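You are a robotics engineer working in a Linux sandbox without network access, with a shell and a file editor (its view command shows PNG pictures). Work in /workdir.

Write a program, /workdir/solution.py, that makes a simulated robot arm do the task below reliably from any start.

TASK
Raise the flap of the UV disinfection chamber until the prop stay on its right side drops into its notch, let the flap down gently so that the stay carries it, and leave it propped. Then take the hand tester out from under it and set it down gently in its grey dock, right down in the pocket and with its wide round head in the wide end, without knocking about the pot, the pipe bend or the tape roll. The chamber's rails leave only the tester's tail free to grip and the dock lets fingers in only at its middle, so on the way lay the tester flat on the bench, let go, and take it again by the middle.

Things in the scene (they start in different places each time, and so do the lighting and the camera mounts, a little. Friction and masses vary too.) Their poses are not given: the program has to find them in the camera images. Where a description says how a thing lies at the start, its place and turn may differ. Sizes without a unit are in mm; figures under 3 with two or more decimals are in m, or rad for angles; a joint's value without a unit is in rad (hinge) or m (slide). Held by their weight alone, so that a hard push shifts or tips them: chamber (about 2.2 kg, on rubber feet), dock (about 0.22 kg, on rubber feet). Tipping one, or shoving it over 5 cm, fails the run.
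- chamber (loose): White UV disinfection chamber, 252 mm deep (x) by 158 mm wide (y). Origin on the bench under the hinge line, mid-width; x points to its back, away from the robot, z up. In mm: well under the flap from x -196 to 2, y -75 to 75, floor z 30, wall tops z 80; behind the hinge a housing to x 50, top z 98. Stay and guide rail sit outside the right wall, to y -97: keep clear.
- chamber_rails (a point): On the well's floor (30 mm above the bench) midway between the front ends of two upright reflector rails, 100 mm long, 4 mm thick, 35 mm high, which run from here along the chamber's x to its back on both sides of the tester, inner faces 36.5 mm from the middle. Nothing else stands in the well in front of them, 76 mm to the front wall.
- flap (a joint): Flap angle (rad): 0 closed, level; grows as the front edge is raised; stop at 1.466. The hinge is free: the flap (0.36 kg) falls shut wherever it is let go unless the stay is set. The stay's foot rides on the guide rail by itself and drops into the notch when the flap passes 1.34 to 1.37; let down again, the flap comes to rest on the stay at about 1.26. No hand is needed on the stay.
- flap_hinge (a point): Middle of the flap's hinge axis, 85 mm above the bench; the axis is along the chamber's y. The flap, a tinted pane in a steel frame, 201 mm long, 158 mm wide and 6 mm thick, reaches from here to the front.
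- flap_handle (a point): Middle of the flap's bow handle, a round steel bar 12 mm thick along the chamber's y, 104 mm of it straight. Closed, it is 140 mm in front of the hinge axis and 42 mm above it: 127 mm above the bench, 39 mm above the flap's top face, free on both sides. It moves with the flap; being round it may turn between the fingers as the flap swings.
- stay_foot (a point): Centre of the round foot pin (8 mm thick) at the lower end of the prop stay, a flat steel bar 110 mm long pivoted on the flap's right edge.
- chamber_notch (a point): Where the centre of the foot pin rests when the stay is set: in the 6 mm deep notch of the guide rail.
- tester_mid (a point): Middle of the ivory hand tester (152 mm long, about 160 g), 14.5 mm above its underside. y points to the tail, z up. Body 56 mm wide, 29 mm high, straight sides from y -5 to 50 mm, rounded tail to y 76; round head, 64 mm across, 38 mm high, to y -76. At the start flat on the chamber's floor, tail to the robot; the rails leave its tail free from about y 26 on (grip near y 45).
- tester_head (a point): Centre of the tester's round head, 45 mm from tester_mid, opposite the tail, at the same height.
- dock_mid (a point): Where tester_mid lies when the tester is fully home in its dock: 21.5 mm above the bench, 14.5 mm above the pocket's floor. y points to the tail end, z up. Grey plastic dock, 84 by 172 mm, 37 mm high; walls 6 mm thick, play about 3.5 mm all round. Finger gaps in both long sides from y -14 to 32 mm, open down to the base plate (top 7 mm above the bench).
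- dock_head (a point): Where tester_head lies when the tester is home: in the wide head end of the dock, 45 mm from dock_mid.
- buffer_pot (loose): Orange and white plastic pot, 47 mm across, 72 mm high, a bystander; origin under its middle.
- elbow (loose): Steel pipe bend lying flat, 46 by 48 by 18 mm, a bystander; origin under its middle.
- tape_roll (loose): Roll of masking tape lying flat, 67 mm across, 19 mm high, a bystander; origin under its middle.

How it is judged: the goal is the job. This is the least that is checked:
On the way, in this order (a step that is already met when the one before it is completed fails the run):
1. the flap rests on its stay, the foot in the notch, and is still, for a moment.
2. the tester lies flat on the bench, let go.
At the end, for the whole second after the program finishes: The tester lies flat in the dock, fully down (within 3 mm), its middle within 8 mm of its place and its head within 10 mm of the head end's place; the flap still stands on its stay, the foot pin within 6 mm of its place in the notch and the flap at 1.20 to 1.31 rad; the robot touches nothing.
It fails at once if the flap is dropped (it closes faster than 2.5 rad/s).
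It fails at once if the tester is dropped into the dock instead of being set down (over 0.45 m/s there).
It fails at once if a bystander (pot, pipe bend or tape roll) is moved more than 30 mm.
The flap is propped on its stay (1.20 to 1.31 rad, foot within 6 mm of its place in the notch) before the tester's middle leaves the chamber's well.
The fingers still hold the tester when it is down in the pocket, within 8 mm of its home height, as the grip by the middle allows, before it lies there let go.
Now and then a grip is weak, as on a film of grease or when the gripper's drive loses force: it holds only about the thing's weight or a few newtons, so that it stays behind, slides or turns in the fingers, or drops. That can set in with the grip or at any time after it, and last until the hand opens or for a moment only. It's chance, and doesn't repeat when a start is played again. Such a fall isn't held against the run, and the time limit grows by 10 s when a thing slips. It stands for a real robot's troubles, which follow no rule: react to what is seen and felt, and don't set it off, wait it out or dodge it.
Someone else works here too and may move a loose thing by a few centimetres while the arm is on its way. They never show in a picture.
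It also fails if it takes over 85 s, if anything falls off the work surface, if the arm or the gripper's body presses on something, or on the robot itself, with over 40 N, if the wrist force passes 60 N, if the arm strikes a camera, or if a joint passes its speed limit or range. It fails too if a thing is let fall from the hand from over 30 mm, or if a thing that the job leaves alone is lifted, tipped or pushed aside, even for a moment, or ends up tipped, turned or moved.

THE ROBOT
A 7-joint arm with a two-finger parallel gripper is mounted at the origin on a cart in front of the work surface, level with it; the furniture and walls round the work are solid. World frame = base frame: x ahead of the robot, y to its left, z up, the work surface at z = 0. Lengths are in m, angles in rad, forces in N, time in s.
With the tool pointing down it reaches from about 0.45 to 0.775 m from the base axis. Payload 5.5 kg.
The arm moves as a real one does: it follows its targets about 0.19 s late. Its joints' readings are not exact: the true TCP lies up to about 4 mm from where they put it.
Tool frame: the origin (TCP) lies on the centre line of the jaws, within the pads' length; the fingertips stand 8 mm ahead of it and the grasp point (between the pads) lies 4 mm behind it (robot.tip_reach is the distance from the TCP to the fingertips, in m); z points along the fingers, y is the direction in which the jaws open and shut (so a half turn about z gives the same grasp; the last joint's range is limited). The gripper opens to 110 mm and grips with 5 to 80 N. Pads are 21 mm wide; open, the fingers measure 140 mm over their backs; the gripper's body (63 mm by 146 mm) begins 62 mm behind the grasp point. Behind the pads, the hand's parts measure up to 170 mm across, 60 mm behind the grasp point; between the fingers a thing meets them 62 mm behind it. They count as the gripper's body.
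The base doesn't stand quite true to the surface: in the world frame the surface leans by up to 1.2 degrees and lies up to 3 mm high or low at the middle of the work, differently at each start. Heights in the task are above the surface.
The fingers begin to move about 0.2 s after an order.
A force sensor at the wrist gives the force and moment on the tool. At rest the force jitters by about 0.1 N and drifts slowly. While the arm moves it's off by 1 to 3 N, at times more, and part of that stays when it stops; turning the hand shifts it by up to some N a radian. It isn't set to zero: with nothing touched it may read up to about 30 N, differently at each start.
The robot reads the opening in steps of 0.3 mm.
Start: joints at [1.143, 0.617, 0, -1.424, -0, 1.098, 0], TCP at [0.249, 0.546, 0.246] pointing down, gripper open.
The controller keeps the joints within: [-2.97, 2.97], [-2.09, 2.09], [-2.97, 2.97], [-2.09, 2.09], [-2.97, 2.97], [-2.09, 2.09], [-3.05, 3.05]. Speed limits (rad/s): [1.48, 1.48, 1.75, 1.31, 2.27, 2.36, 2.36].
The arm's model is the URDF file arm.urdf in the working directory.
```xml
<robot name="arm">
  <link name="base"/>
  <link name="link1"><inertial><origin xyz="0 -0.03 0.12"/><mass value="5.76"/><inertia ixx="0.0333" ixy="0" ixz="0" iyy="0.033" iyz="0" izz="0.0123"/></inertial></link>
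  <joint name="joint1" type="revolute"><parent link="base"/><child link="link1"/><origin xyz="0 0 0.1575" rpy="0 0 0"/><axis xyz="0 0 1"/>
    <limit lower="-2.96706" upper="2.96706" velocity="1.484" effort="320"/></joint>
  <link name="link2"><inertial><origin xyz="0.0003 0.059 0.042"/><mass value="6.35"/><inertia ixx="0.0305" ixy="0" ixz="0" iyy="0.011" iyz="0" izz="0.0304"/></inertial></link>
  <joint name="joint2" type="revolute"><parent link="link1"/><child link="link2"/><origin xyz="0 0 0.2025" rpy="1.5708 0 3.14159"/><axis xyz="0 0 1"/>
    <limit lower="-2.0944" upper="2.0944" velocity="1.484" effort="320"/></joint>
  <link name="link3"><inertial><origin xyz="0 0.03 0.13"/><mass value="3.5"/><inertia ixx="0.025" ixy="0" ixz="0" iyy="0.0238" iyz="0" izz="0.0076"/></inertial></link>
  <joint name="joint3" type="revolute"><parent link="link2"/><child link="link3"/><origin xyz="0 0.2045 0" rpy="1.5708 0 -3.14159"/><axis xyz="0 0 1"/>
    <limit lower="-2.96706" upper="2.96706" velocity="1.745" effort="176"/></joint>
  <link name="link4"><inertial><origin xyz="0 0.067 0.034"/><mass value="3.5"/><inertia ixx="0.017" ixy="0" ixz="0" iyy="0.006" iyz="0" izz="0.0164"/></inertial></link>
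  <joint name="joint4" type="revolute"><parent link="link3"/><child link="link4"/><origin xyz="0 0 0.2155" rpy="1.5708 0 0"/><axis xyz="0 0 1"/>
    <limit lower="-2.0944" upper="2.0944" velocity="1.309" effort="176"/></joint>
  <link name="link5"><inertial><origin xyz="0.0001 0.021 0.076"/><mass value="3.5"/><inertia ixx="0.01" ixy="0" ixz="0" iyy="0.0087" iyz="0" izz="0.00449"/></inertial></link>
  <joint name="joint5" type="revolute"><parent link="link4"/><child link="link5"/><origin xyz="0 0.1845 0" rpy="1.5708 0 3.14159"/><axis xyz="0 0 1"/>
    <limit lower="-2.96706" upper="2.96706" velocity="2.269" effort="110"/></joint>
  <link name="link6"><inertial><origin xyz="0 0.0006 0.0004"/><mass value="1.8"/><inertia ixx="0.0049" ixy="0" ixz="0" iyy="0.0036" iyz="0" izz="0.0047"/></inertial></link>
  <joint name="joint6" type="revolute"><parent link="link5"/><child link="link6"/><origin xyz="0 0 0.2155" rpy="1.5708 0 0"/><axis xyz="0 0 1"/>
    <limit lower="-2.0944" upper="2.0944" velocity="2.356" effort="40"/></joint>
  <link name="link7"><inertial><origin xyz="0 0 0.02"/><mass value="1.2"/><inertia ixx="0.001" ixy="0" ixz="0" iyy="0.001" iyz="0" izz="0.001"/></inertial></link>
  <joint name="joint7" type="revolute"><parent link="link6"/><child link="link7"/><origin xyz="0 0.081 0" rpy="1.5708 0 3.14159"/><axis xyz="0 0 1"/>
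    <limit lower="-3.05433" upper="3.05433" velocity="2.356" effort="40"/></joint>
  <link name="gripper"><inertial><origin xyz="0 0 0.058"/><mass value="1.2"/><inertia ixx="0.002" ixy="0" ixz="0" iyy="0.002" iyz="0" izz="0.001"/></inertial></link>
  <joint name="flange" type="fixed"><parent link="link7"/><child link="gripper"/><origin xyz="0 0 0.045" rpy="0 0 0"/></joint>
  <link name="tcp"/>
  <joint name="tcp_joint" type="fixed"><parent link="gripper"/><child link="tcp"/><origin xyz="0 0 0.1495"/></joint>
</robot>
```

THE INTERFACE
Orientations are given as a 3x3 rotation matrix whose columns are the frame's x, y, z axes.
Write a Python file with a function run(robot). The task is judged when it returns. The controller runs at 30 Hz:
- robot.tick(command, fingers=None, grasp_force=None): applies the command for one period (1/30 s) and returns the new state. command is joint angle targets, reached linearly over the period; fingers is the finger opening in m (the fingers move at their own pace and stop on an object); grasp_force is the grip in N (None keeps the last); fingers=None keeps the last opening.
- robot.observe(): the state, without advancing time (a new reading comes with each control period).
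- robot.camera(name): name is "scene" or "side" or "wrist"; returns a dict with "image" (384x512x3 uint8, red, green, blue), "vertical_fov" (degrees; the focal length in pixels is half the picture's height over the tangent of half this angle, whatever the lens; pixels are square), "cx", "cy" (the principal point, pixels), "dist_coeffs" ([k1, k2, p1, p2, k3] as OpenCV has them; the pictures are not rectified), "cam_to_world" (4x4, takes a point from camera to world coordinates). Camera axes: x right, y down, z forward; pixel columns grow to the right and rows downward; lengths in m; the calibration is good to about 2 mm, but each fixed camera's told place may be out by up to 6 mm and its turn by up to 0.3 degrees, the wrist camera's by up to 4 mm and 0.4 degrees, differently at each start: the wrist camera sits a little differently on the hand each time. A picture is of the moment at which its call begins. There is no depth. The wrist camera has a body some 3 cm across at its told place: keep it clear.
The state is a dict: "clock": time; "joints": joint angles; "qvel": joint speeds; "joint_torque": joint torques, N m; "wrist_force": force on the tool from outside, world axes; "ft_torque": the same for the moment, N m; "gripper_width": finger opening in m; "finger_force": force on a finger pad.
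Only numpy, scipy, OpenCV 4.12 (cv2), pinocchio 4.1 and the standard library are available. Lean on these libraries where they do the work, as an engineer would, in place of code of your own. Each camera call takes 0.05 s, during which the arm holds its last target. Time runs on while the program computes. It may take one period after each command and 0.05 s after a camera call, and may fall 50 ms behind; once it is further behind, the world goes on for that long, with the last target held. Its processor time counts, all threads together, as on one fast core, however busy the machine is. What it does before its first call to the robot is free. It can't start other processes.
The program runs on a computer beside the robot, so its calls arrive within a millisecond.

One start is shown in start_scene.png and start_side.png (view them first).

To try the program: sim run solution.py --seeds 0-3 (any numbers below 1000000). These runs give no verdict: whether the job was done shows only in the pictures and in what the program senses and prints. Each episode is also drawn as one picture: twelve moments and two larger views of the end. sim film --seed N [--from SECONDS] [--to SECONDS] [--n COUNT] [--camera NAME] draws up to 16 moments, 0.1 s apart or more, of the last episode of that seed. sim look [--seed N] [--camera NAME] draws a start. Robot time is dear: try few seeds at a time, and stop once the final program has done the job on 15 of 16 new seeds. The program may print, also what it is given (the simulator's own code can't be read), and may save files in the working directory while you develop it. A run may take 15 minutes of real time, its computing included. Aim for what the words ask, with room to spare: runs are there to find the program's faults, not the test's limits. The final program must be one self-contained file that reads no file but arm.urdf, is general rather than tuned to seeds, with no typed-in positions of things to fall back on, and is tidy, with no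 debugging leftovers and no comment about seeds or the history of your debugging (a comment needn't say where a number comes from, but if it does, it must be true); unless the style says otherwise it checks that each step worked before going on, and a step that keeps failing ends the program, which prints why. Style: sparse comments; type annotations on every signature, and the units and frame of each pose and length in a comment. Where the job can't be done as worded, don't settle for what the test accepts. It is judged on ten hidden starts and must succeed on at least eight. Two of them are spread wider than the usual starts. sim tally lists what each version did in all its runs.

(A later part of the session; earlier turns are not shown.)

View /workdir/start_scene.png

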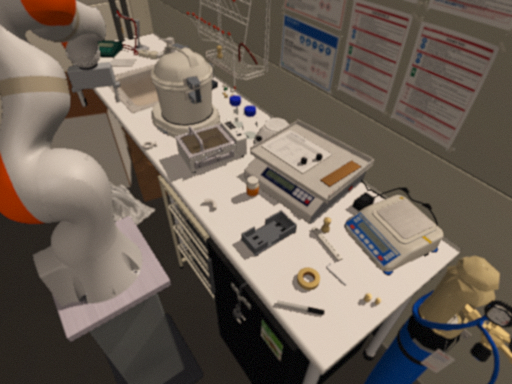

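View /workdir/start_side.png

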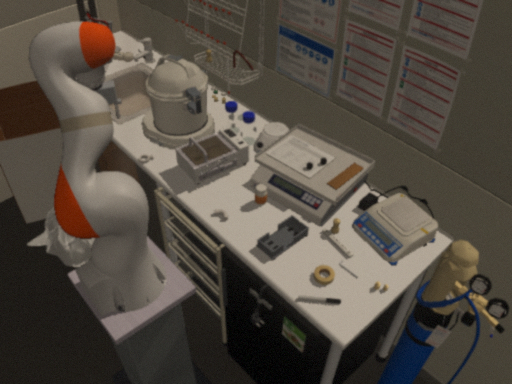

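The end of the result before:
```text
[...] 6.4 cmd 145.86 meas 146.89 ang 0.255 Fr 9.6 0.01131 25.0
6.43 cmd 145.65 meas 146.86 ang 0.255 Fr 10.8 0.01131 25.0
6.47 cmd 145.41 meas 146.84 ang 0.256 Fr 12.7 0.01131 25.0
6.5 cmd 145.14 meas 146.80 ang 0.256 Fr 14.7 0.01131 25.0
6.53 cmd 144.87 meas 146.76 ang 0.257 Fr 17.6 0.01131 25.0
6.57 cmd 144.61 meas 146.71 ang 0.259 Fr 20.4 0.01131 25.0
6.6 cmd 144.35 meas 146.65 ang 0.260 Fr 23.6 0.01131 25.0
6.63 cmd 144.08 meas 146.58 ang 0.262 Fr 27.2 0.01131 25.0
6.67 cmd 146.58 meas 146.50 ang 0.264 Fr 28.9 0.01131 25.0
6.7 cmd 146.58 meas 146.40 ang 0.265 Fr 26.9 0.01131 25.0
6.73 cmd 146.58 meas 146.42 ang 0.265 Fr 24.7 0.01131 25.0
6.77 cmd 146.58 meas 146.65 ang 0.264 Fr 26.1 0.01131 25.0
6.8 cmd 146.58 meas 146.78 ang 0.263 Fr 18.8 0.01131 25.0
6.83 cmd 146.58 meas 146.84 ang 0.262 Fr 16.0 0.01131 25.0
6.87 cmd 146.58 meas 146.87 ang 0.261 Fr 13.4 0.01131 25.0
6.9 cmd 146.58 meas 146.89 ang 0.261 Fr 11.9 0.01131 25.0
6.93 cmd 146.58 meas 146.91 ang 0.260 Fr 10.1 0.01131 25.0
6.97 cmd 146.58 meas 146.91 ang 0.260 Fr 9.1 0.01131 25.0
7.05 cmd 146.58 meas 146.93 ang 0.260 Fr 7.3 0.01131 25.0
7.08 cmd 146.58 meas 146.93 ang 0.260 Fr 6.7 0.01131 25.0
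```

```bash
cd /workdir; python3 - <<'E'
s=open('dev/p3b.py').read()
a=s.index("    arm.fingers(0,25)"); b=s.index("    robot.camera('wrist')\n    arm.fingers(.028)")
s=s[:a]+'''    arm.fingers(0,15); print('w',arm.width,arm.force()-f0,arm.state['clock'])
    def ang():
        p=apply(inv(C),apply(arm.pose,np.array([0,0,-.003]))); return np.arctan2(p[2]-.085,-p[0])-np.arctan2(42,140)
    off=np.zeros(3); n=[0]
    def step(a,tilt):
        R=(C@turn(y=a+np.arctan2(42,140)))[:3,:3]
        f=(arm.force(2)-f0)@R
        off[:2]+=0.00017*PERIOD*f[:2]
        arm.tick(arm.ik(shift(*(R@off))@hold(a,tilt),arm.target))
        n[0]+=1
        if n[0]%4==0: print(round(ang(),3),f.round(1),(off*1e3).round(2),arm.width,round(arm.state['finger_force'],1))
        assert np.linalg.norm(f)<25
        return f[2]
    for u in np.r_[np.linspace(0,1,110),np.ones(10)]:
        a=1.41*(1-np.cos(np.pi*u))/2; step(a,.2*a/1.41)
    robot.camera('wrist'); robot.camera('scene')
    arm.tick(arm.target,0,6)
    for u in np.r_[np.linspace(0,1,25),np.ones(6)]:
        a=1.41-.11*(1-np.cos(np.pi*u))/2; f1=step(a,.2)
    while a>1.19:
        a-=.04*PERIOD
        if step(a,.2)-f1>3: break
    arm.halt(); print(ang(),arm.force()-f0); assert a>1.19
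'''+s[b:]
open('dev/p3b.py','w').write(s)
E
cat dev/core.py dev/p3b.py dev/rec.py > dev/p3.py; sim run dev/p3.py --seeds 0;python3 -m dev.sheet -
```

View /workdir/m.png

```text
seed 0: stopped at 6.60 s: the program stopped with an error, or used up its computing time (6.6 s)
  peaks (forces smoothed over 0.04 s; joint_speed as a share of its limit): {'wrist_N': 24.51, 'joint_speed': 0.7}
  printed:
    Traceback (most recent call last):
      File "/workdir/dev/p3.py", line 422, in run
        try: _run(r)
             ~~~~^^^
      File "/workdir/dev/p3.py", line 381, in run
        a=1.41*(1-np.cos(np.pi*u))/2; step(a,.2*a/1.41)
                                      ~~~~^^^^^^^^^^^^^
      File "/workdir/dev/p3.py", line 378, in step
        assert np.linalg.norm(f)<25
               ^^^^^^^^^^^^^^^^^^^^
    AssertionError
    [-0.0005 -0.0008 -0.0013] 0.6304347826086957
    [[ 0.9996 -0.0293  0.0038  0.6386]
     [ 0.0294  0.9995 -0.0088  0.2807]
     [-0.0036  0.0089  1.      0.0055]
     [ 0.      0.      0.      1.    ]] 0.664199948310852 0.9298245614035088
    f0 [  4.6439   5.0191 -15.1514] 4.1167
    w 0.0116 [-2.5353 -0.3257  1.7269] 4.7
    -0.001 [-2.8 -0.3  0.8] [-0.07 -0.01  0.  ] 0.0116 15.0
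    0.001 [-0.8  0.1 -2.7] [-0.11 -0.01  0.  ] 0.0116 15.0
    0.011 [ 0.3 -0.6 -3.3] [-0.11 -0.02  0.  ] 0.0116 15.0
    0.028 [ 0.2 -1.2 -4.1] [-0.11 -0.04  0.  ] 0.0116 15.0
    0.054 [ 0.  -0.1 -3.9] [-0.1  -0.05  0.  ] 0.0116 15.0
    0.089 [-2.  -0.  -3.8] [-0.13 -0.05  0.  ] 0.0116 15.0
    0.132 [-4.4 -0.2 -3.7] [-0.21 -0.05  0.  ] 0.0116 15.0
    0.182 [-6.  -0.5 -3.2] [-0.33 -0.05  0.  ] 0.0116 15.0
    0.239 [-8.2 -0.8 -4.3] [-0.49 -0.06  0.  ] 0.0116 15.0
    0.302 [-11.4  -0.1  -3.5] [-0.73 -0.08  0.  ] 0.0116 15.0
    0.371 [-15.1  -0.4  -5.6] [-1.04 -0.08  0.  ] 0.0116 15.0
    0.445 [-18.8  -1.7  -6.9] [-1.44 -0.11  0.  ] 0.0116 15.0
    0.522 [-20.7  -1.7  -7.2] [-1.9  -0.15  0.  ] 0.0116 15.0
    0.602 [-23.4  -2.1  -8.1] [-2.41 -0.19  0.  ] 0.0116 15.0
    rec 83892
seed 0 drawn, picture: /workdir/pics/film_29_0.png
1 run
```

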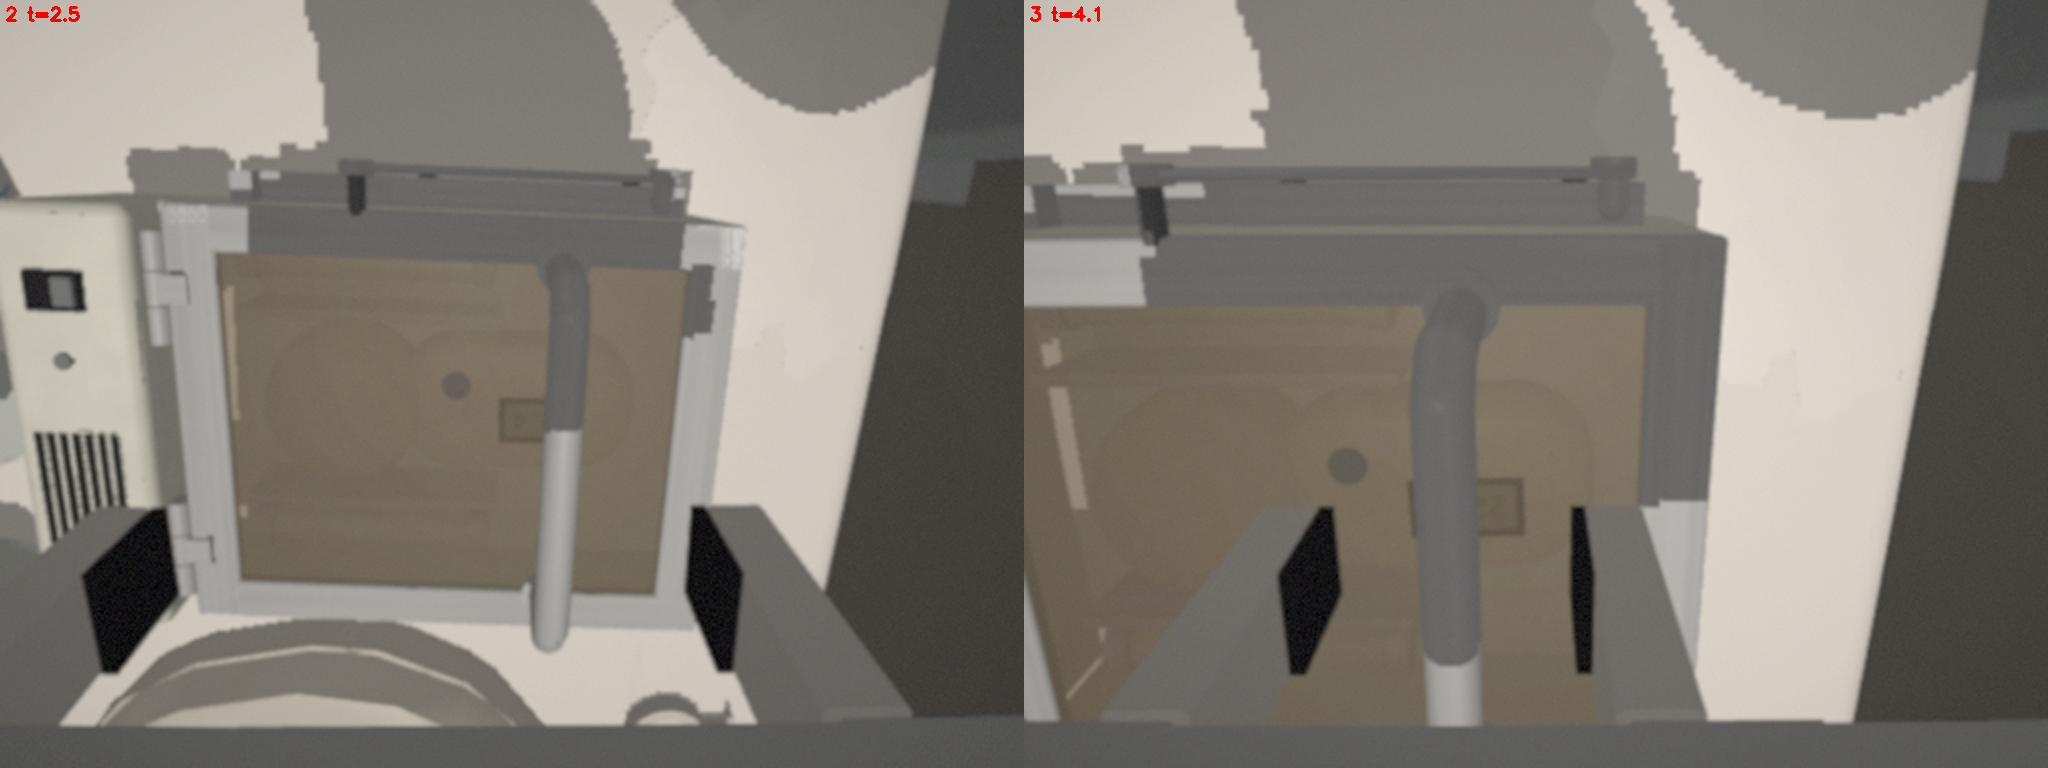

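```bash
cd /workdir; sim film --seed 0 --from 4.7 --to 6.6 --n 4 --camera wrist; python3 -c "
from dev.t1 import *
o,log=pickle.load(open('data/r_83892.pkl','rb'))
C=np.array([[ 0.9996,-0.0293,0.0038,0.6386],[0.0294,0.9995,-0.0088,0.2807],[-0.0036,0.0089,1,0.0055],[0,0,0,1]])
f0=np.array([4.6439,5.0191,-15.1514])
m0=[s for q,f,g,s in log if 4.1<s['clock']][0]['ft_torque']
def pol(q):
  p=apply(inv(C),apply(arm.fk(q),np.array([0,0,-.003])))-[0,0,.085]; return np.hypot(p[0],p[2])*1e3,np.arctan2(p[2],-p[0]),p/np.hypot(p[0],p[2])*[1,0,1]
for q,f,g,s in log[::2]:
  if 4.6<s['clock']<7.1:
    r,a,u=pol(s['joints']); print(round(s['clock'],2),'cmd %.2f meas %.2f ang %.3f Fr %.1f'%(pol(q)[0],r,a-.2915,(s['wrist_force']-f0)@u),(s['wrist_force']-f0).round(1),(s['ft_torque']-m0).round(2))
"
```

View /workdir/pics/part_2_0.png

```text
picture: /workdir/pics/part_2_0.png
4.63 cmd 146.15 meas 146.33 ang -0.001 Fr 3.0 [-2.6 -0.1  1.8] [-0.08  0.53  0.01]
4.7 cmd 146.15 meas 146.33 ang -0.001 Fr 3.2 [-2.7 -0.1  1.8] [-0.07  0.53  0.01]
4.77 cmd 146.18 meas 146.32 ang -0.001 Fr 3.1 [-2.8 -0.3  1.6] [-0.07  0.52 -0.01]
4.83 cmd 146.21 meas 146.34 ang -0.001 Fr 2.8 [-2.6 -0.3  1.2] [-0.06  0.52  0.  ]
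4.9 cmd 146.24 meas 146.36 ang -0.000 Fr 1.3 [-2.   0.  -2.2] [-0.05  0.41  0.  ]
4.97 cmd 146.26 meas 146.36 ang 0.001 Fr 0.5 [-1.3 -0.2 -2.4] [-0.06  0.3   0.01]
5.03 cmd 146.26 meas 146.37 ang 0.005 Fr 0.1 [-1.  -0.3 -3. ] [-0.05  0.26 -0.02]
5.1 cmd 146.26 meas 146.38 ang 0.010 Fr 0.3 [-1.4 -0.2 -3.6] [-0.05  0.25 -0.  ]
5.17 cmd 146.26 meas 146.38 ang 0.018 Fr 0.2 [-1.5 -1.3 -3.8] [-0.03  0.28  0.01]
5.23 cmd 146.26 meas 146.39 ang 0.028 Fr -0.1 [-0.9 -0.7 -3.2] [-0.    0.34  0.  ]
5.3 cmd 146.25 meas 146.41 ang 0.040 Fr -0.1 [-1.2 -0.1 -3.6] [0.01 0.43 0.  ]
5.37 cmd 146.25 meas 146.42 ang 0.054 Fr 1.3 [-2.4  0.2 -2.7] [0.01 0.55 0.01]
5.43 cmd 146.26 meas 146.45 ang 0.070 Fr 1.8 [-3.  -0.  -2.8] [0.   0.68 0.01]
5.5 cmd 146.28 meas 146.48 ang 0.089 Fr 3.3 [-4.6 -0.4 -2.6] [ 0.02  0.84 -0.  ]
5.57 cmd 146.31 meas 146.51 ang 0.109 Fr 4.6 [-5.5 -0.6 -1.2] [0.   1.04 0.01]
5.63 cmd 146.35 meas 146.56 ang 0.131 Fr 5.8 [-6.9  0.4 -1.1] [-0.    1.23  0.01]
5.7 cmd 146.41 meas 146.60 ang 0.156 Fr 6.3 [-7.1 -0.5 -0.2] [-0.01  1.41  0.  ]
5.77 cmd 146.47 meas 146.66 ang 0.182 Fr 7.0 [-7.7 -0.6  0.3] [-0.03  1.63  0.01]
5.83 cmd 146.55 meas 146.73 ang 0.209 Fr 8.3 [-9.  -0.8  0.8] [-0.05  1.86  0.01]
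5.9 cmd 146.63 meas 146.80 ang 0.239 Fr 10.7 [-10.6  -1.9   3. ] [-0.1   2.08  0.02]
5.97 cmd 146.74 meas 146.90 ang 0.270 Fr 11.7 [-10.8  -0.9   4.7] [-0.12  2.33  0.02]
6.03 cmd 146.87 meas 146.99 ang 0.302 Fr 13.3 [-12.8  -0.7   4.8] [-0.14  2.57  0.01]
6.1 cmd 147.01 meas 147.11 ang 0.336 Fr 15.0 [-14.   -0.2   6.3] [-0.17  2.81  0.02]
6.17 cmd 147.18 meas 147.22 ang 0.371 Fr 17.8 [-16.   -1.6   8.3] [-0.21  3.04  0.03]
6.23 cmd 147.37 meas 147.37 ang 0.407 Fr 19.3 [-17.4  -2.2   9.4] [-0.28  3.24  0.04]
6.3 cmd 147.57 meas 147.53 ang 0.444 Fr 20.9 [-18.3  -2.6  11. ] [-0.3   3.44  0.05]
6.37 cmd 147.80 meas 147.70 ang 0.483 Fr 21.5 [-18.2  -2.5  12.2] [-0.33  3.56  0.04]
6.43 cmd 148.04 meas 147.89 ang 0.522 Fr 22.7 [-18.8  -2.1  13.5] [-0.36  3.65  0.05]
6.5 cmd 148.28 meas 148.09 ang 0.561 Fr 24.0 [-19.4  -2.4  14.9] [-0.38  3.72  0.05]
6.57 cmd 148.54 meas 148.31 ang 0.602 Fr 24.5 [-19.1  -3.2  16.1] [-0.37  3.7   0.05]
```

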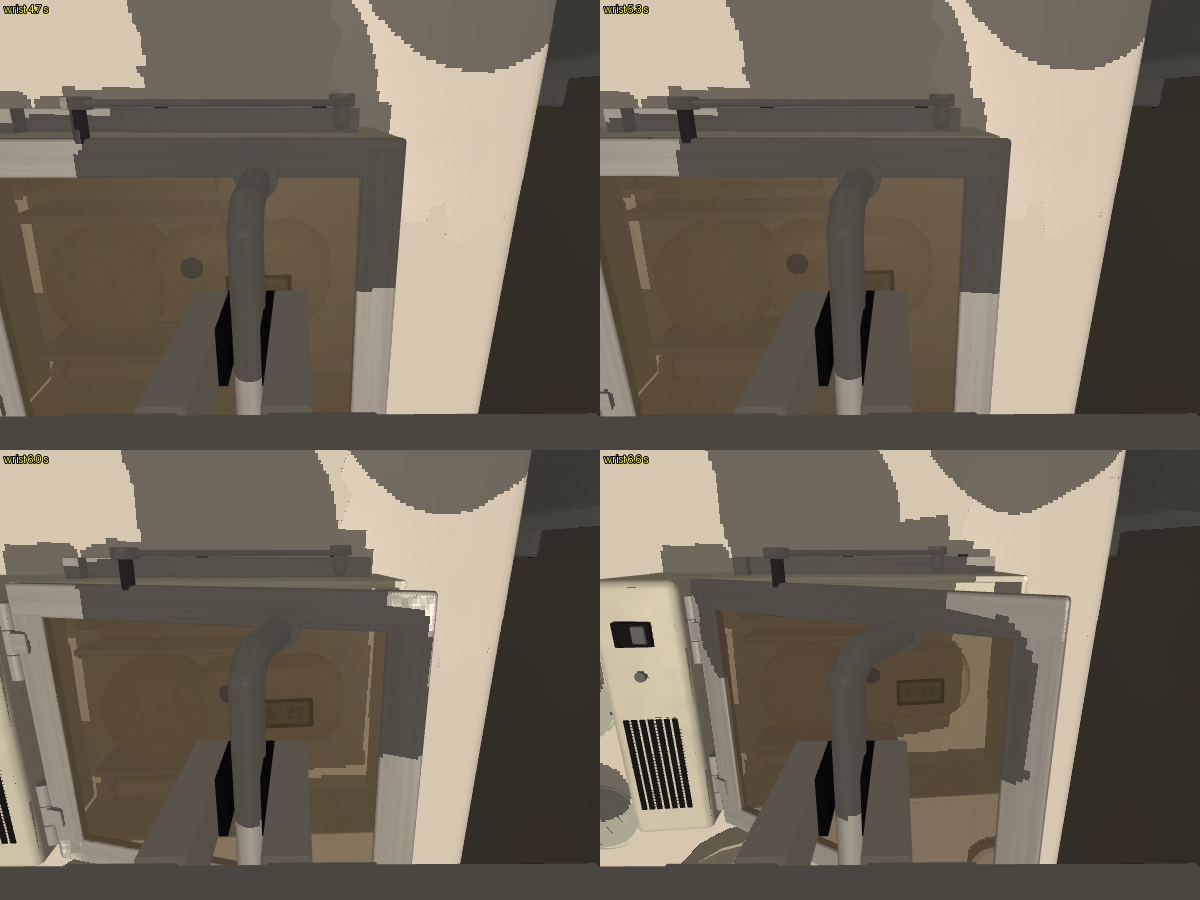

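```bash
cd /workdir; sed -i 's/@H@shift(z=.003)/@H@shift(z=.008-.006*(a-tilt))/; s/np.array(\[0,0,-.003\])/np.array([0,0,-.002])/; s/off\[:2\]+=0.00017\*PERIOD\*f\[:2\]/off[:2]+=0.00017*PERIOD*(f[:2]+[1,0])/' dev/p3b.py
cat dev/core.py dev/p3b.py dev/rec.py > dev/p3.py; sim run dev/p3.py --seeds 0;python3 -m dev.sheet -
```

View /workdir/m.png

```text
seed 0: ran (26.93 s)
  peaks (forces smoothed over 0.04 s; joint_speed as a share of its limit): {'wrist_N': 7.62, 'joint_speed': 0.7}
  printed:
    [-0.0005 -0.0008 -0.0013] 0.6304347826086957
    [[ 0.9996 -0.0293  0.0038  0.6386]
     [ 0.0294  0.9995 -0.0088  0.2807]
     [-0.0036  0.0089  1.      0.0055]
     [ 0.      0.      0.      1.    ]] 0.664199948310852 0.9298245614035088
    f0 [  4.4742   5.1951 -15.1458] 4.0833
    w 0.0116 [-2.3259 -0.3141  1.7081] 4.6667
    -0.04 [-2.8 -0.4  0.8] [-0.04 -0.01  0.  ] 0.0116 15.0
    -0.038 [-1.  -0.1 -2.6] [-0.06 -0.01  0.  ] 0.0116 15.0
    -0.029 [ 0.  -0.4 -3.1] [-0.04 -0.02  0.  ] 0.0116 15.0
    -0.01 [-0.  -1.  -4.2] [-0.02 -0.03  0.  ] 0.0116 15.0
    0.017 [ 0.4 -0.6 -3.5] [ 0.01 -0.05  0.  ] 0.0116 15.0
    0.054 [-1.2  0.3 -4.2] [ 0.02 -0.05  0.  ] 0.0116 15.0
    0.098 [-2.6 -0.4 -3.5] [-0.01 -0.05  0.  ] 0.0116 15.0
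    0.151 [-3.3 -0.2 -3.1] [-0.06 -0.05  0.  ] 0.0116 15.0
    0.211 [-3.8 -0.4 -3.8] [-0.12 -0.06  0.  ] 0.0116 15.0
    0.278 [-5.  -0.1 -2.4] [-0.21 -0.08  0.  ] 0.0116 15.0
    0.35 [-5.9  0.6 -3.6] [-0.31 -0.07  0.  ] 0.0116 15.0
    0.427 [-6.7 -0.8 -4.3] [-0.44 -0.08  0.  ] 0.0116 15.0
    0.507 [-6.5 -1.  -4.3] [-0.57 -0.11  0.  ] 0.0116 15.0
    0.59 [-5.6 -0.6 -4.8] [-0.67 -0.12  0.  ] 0.0116 15.0
    0.674 [-4.1 -0.4 -3.8] [-0.76 -0.14  0.  ] 0.0116 15.0
    0.758 [-2.9 -0.4 -3.5] [-0.81 -0.15  0.  ] 0.0116 15.0
    0.841 [-3.7  0.4 -2.7] [-0.85 -0.14  0.  ] 0.0116 15.0
    0.921 [-1.3  0.  -2.2] [-0.88 -0.14  0.  ] 0.0116 15.0
    0.998 [-1.8  1.5 -2.2] [-0.89 -0.12  0.  ] 0.0116 15.0
    1.071 [ 1.2  0.9 -2.3] [-0.87 -0.09  0.  ] 0.0116 15.0
    1.138 [ 1.1  1.1 -1.8] [-0.81 -0.07  0.  ] 0.0116 15.0
    1.199 [ 0.8  1.2 -1.3] [-0.77 -0.04  0.  ] 0.0116 15.0
    1.254 [ 0.2  0.9 -1.9] [-0.74 -0.02  0.  ] 0.0116 15.0
    1.301 [-1.6  1.  -1.3] [-0.74  0.    0.  ] 0.0116 15.0
    1.339 [-1.2  1.1 -1.4] [-0.76  0.03  0.  ] 0.0116 15.0
    1.37 [-0.   1.1 -1.1] [-0.74  0.04  0.  ] 0.0116 15.0
    1.391 [-0.   0.6 -1.4] [-0.71  0.06  0.  ] 0.0116 15.0
    1.404 [-0.8 -0.4 -1.2] [-0.7   0.06  0.  ] 0.0116 15.0
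    1.408 [-0.5  0.4 -1.3] [-0.69  0.06  0.  ] 0.0116 15.0
    1.409 [-0.  -0.  -1.2] [-0.67  0.07  0.  ] 0.0116 15.0
    1.41 [ 0.4  0.1 -0.4] [-0.64  0.07  0.  ] 0.01189 6.0
    1.407 [-0.8  0.2  0. ] [-0.62  0.07  0.  ] 0.01189 6.0
    1.393 [-0.7  0.7  0.6] [-0.62  0.08  0.  ] 0.01189 6.0
    1.371 [-0.7  0.4  0.7] [-0.61  0.09  0.  ] 0.01189 6.0
    1.345 [-0.8  0.6 -0. ] [-0.6   0.11  0.  ] 0.01189 6.0
    1.322 [-0.   0.3  0.4] [-0.58  0.12  0.  ] 0.01189 6.0
    1.308 [-0.2 -0.1 -0.3] [-0.57  0.12  0.  ] 0.01189 6.0
    1.303 [-0.9  0.1 -0.1] [-0.56  0.12  0.  ] 0.01189 6.0
    1.3 [-1.2 -0.  -0.3] [-0.56  0.12  0.  ] 0.01189 6.0
    1.296 [-1.6  0.   0.1] [-0.57  0.12  0.  ] 0.01189 6.0
    1.29 [-1.3  0.2 -0.1] [-0.58  0.13  0.  ] 0.01189 6.0
    1.285 [-1.1 -0.1  0.1] [-0.59  0.13  0.  ] 0.01189 6.0
    1.28 [-1.4  0.4  0.3] [-0.59  0.13  0.  ] 0.01189 6.0
    1.275 [-1.5 -0.   0.4] [-0.6   0.14  0.  ] 0.01189 6.0
    1.269 [-1.   0.1 -0.1] [-0.6   0.14  0.  ] 0.01189 6.0
    1.264 [-1.1  0.2  0. ] [-0.61  0.14  0.  ] 0.01189 6.0
    1.258 [-0.7  0.1  0.2] [-0.6   0.14  0.  ] 0.01189 6.0
    1.253 [-0.4 -0.1 -0.4] [-0.59  0.14  0.  ] 0.01189 6.0
    1.248 [-1.  -0.   0.2] [-0.59  0.14  0.  ] 0.01189 6.0
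    1.243 [-0.8  0.2  2.1] [-0.58  0.15  0.  ] 0.01189 6.0
    1.2420927849602266 [ 3.0312 -0.528   0.6583]
    0.05481 [ 0.055   0.0017 -0.1367] 59.94058820899227
    0.05481 [-0.1072  0.0216 -1.8497]
    rec 83892
seed 0 drawn, picture: /workdir/pics/film_30_0.png
1 run
```

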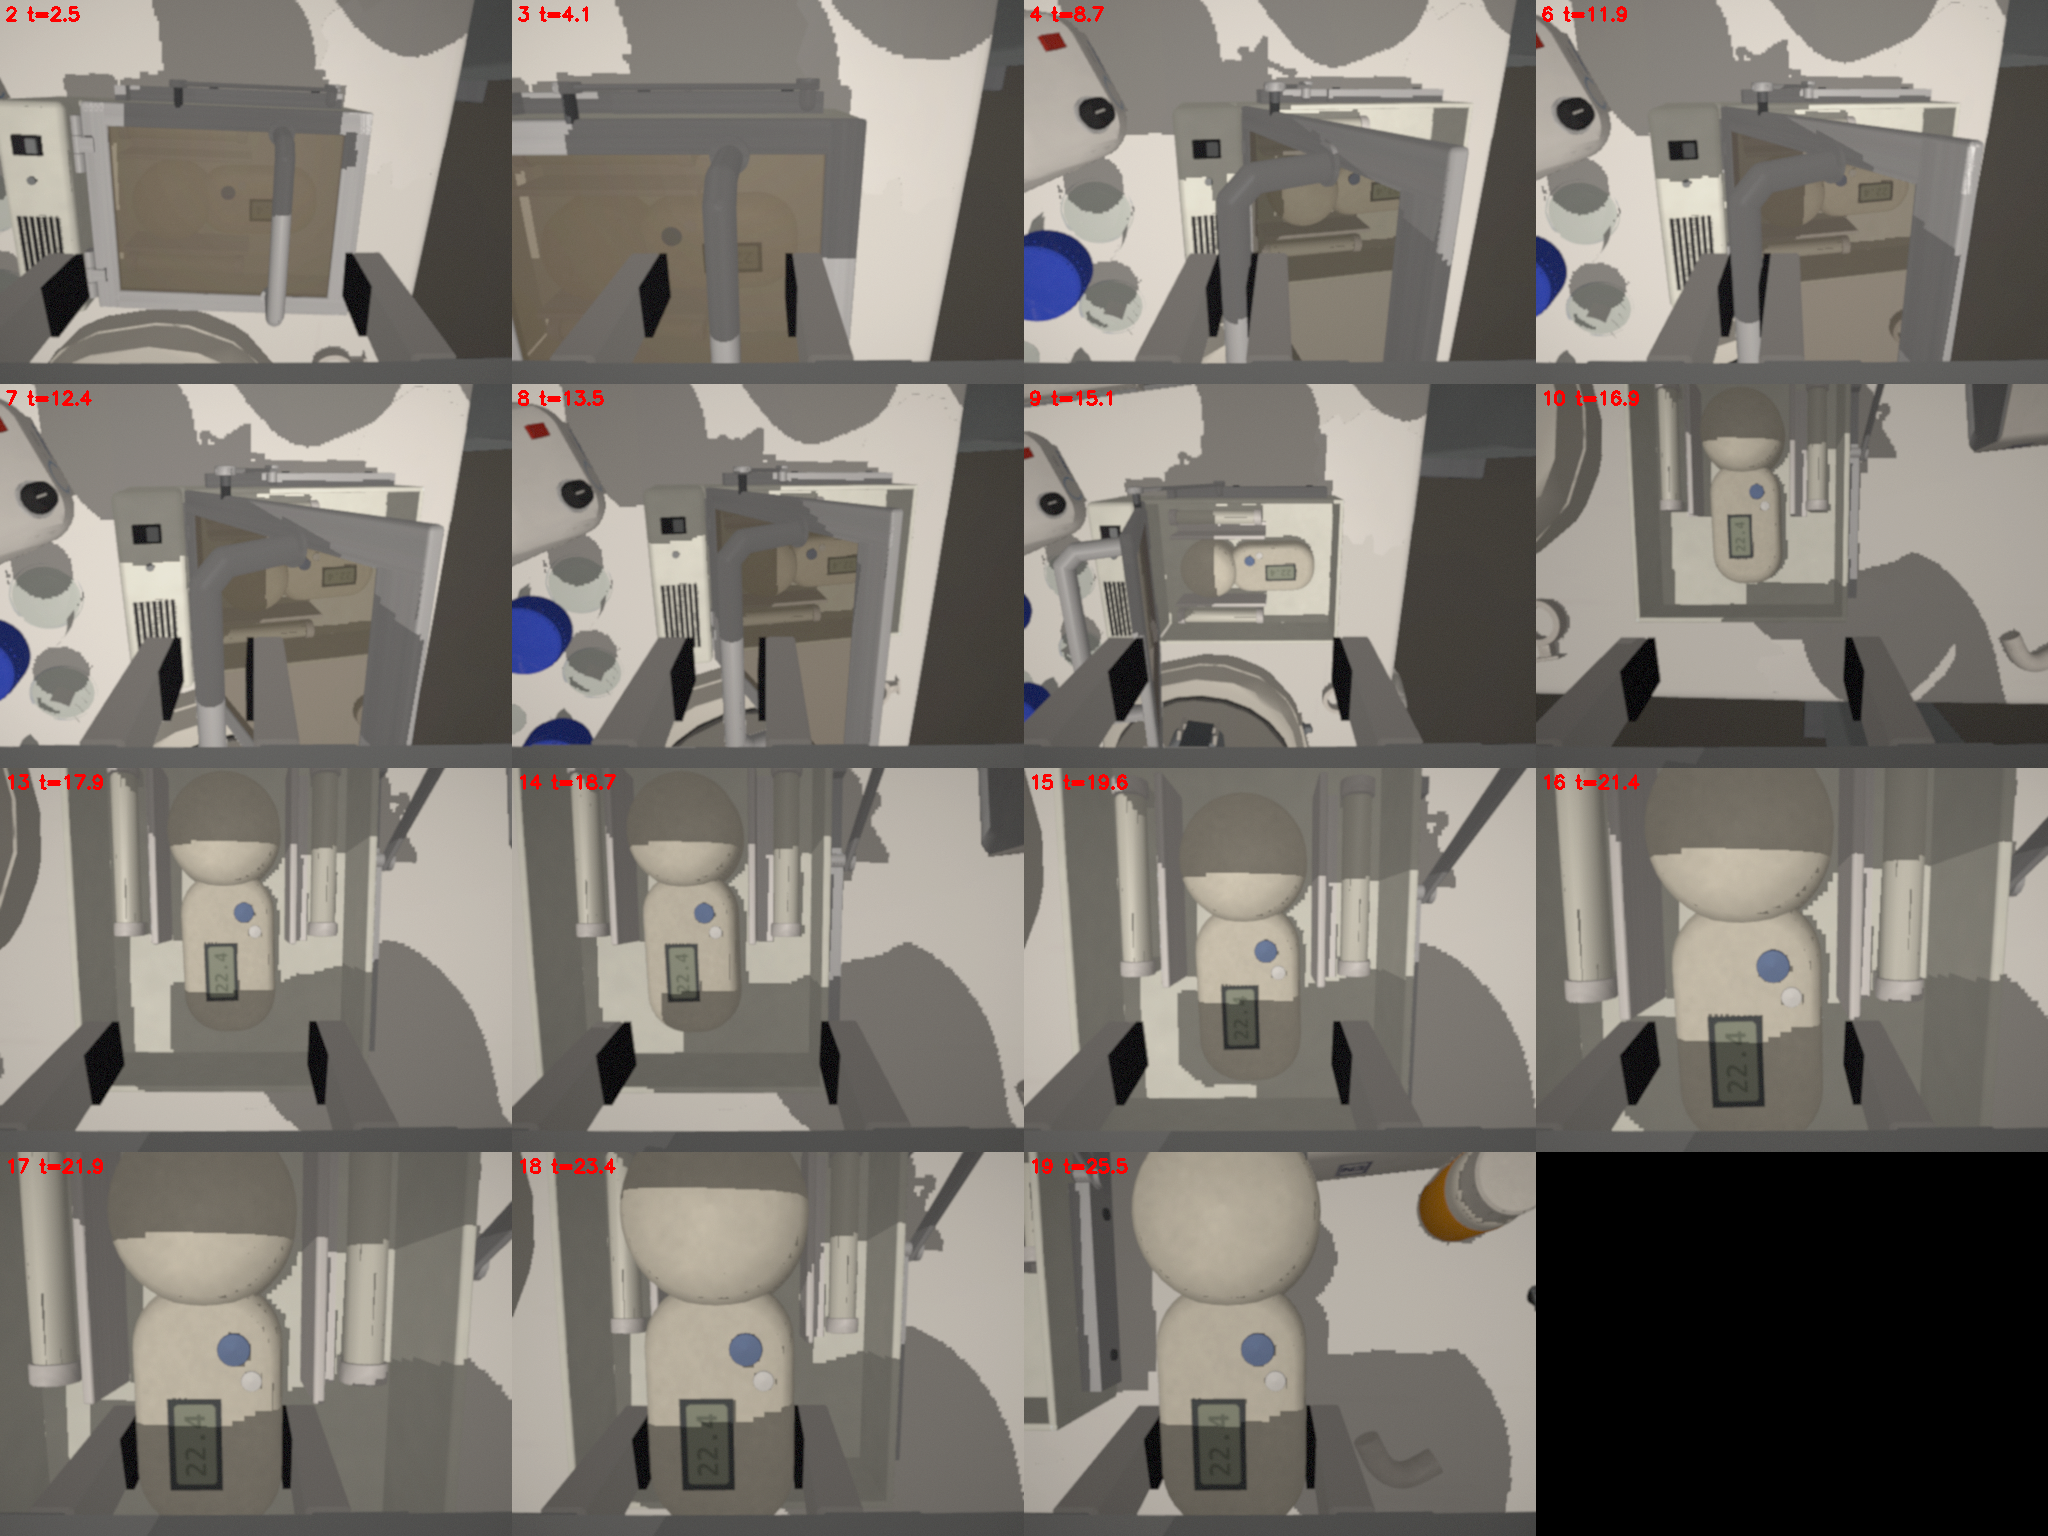

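```bash
cd /workdir; cp data/r_83892.pkl data/p3.pkl; cat > dev/t2.py <<'E'
from dev.t1 import *
o,log=pickle.load(open('data/p3.pkl','rb'))
E=shift(-.0005,-.0008,-.00125)@turn(z=.002)
C=np.array([[ 0.9996,-0.0293,0.0038,0.6386],[0.0294,0.9995,-0.0088,0.2807],[-0.0036,0.0089,1,0.0055],[0,0,0,1]])
if __name__=='__main__':
  rows=[]
  for i,z in ((9,.059),(13,.059),(15,.059),(16,.059),(9,.046),(13,.046),(15,.046)):
    g=Grid(C@shift(-.1,0,z),.1,.04,.0002); im=big(Picture(o[i],E).rectify(g).astype('u1'),1,.7)
    for x in range(-190,0,10): c=int((x+200)*5); cv2.line(im,(c,0),(c,400),(255,0,0),1) if x%50==0 else cv2.line(im,(c,190),(c,210),(255,0,0),1)
    for y in range(0,401,50): cv2.line(im,(0,y),(1000,y),(0,0,255),1) if y==200 else None
    rows.append(im)
  rows.append(rows[0]*0)
  save('m.png',np.hstack([np.vstack(rows[:4]),np.vstack(rows[4:])]))
E
python3 -m dev.t2
```

View /workdir/m.png

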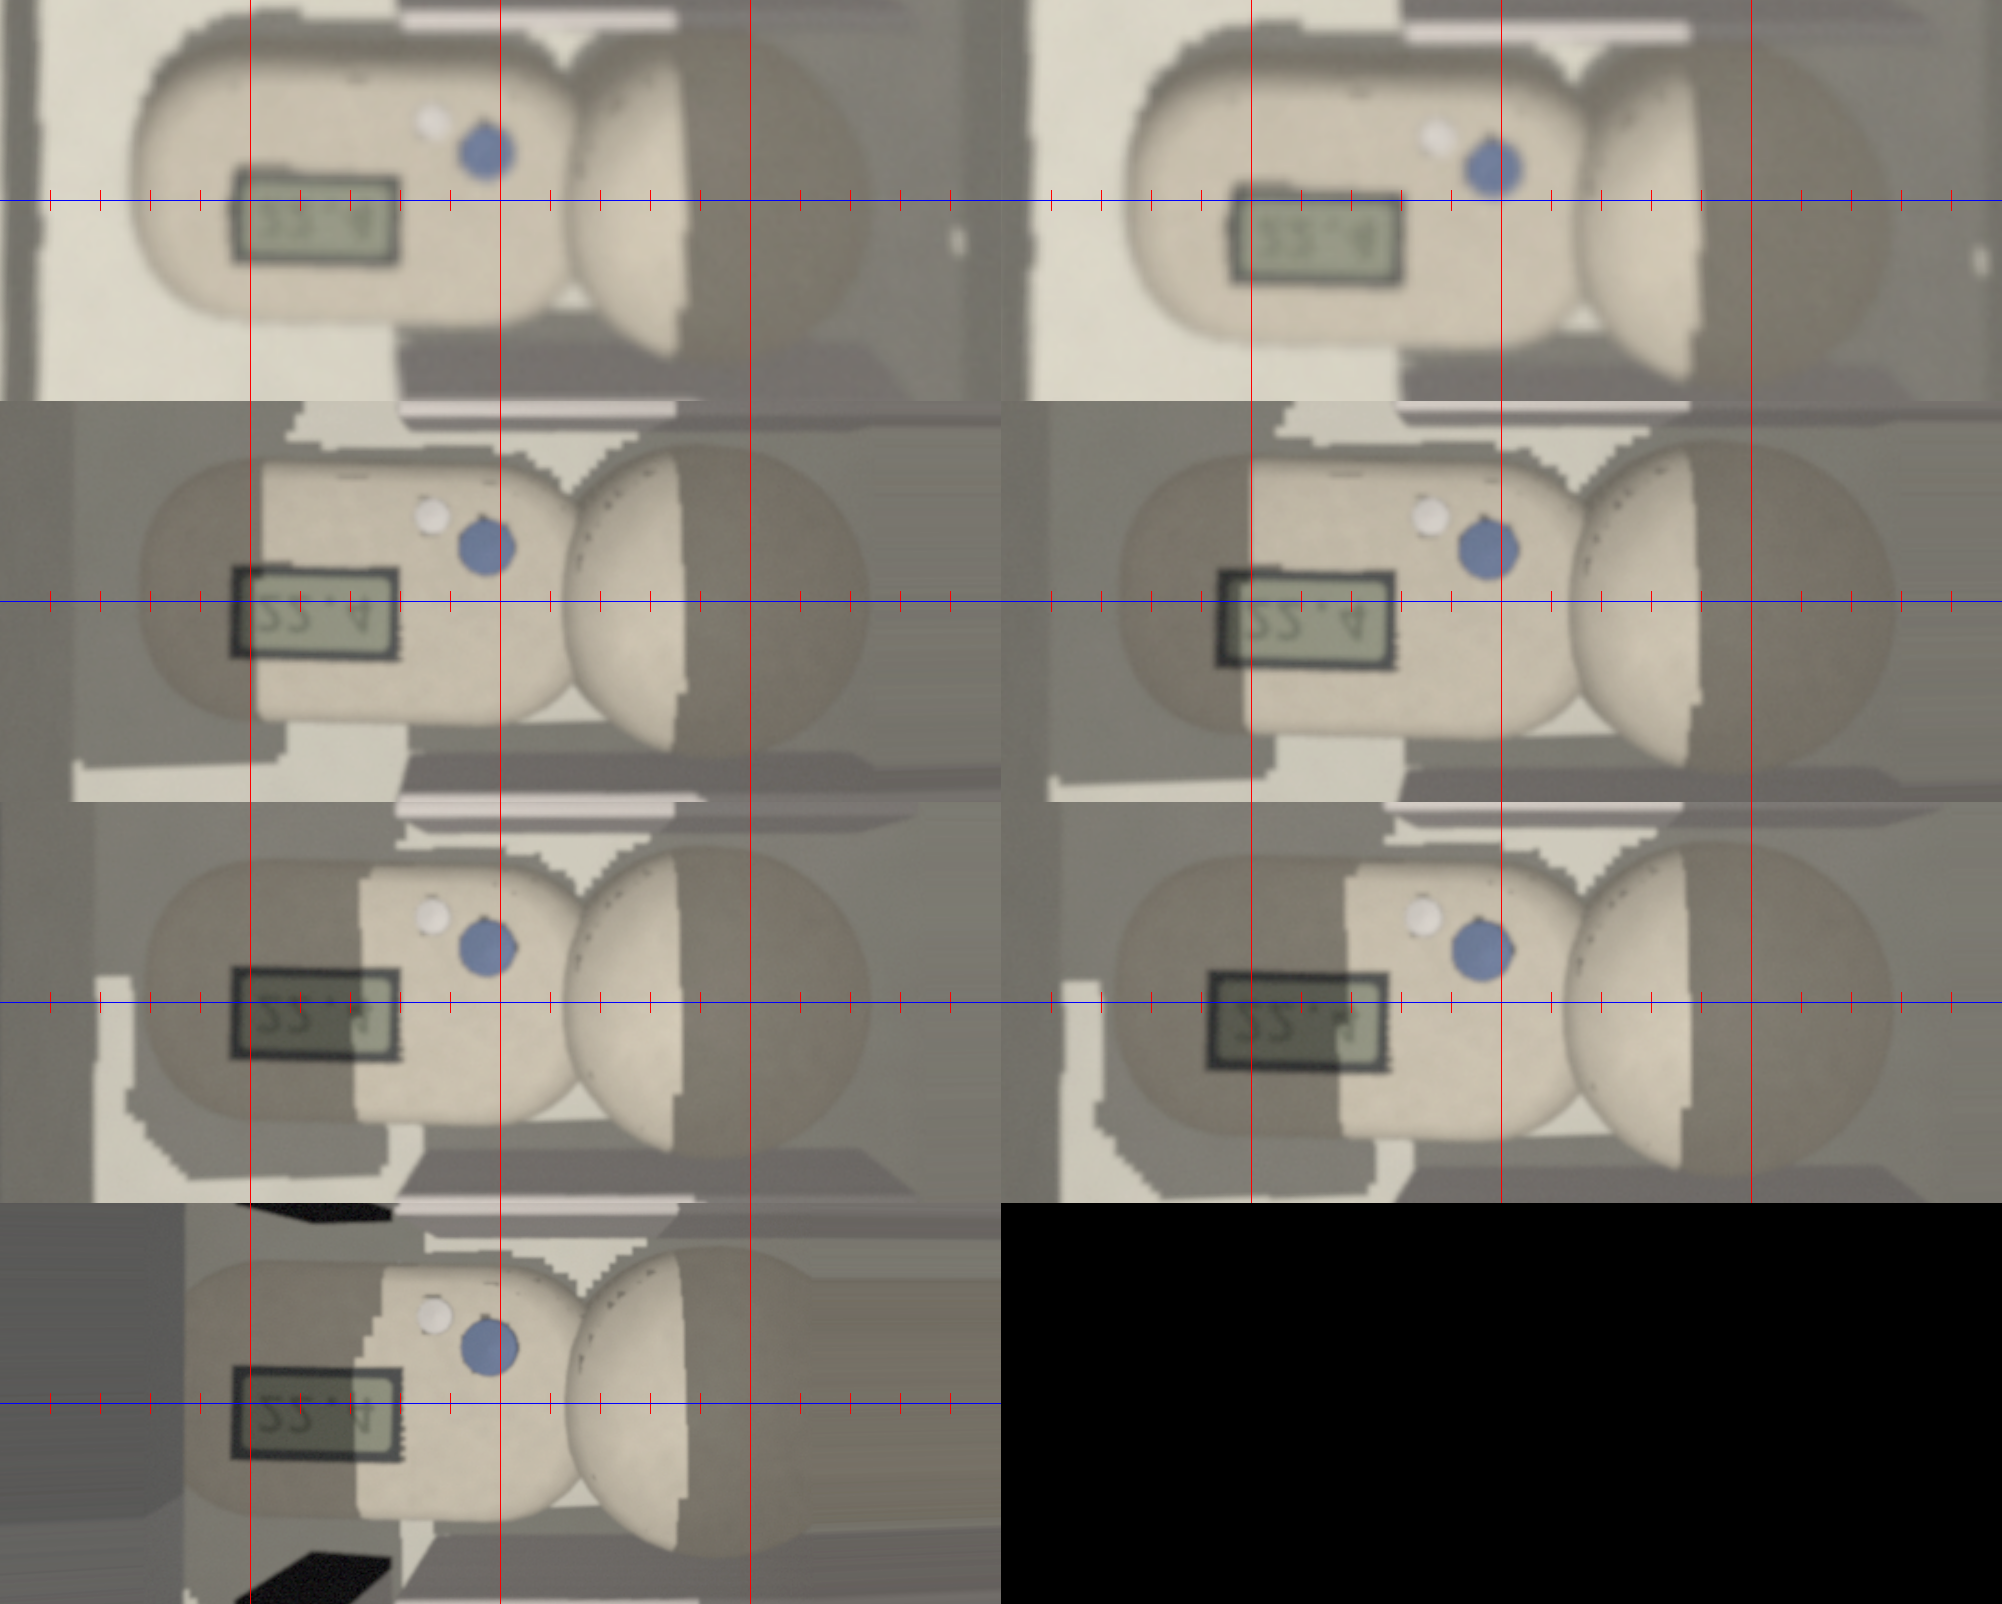

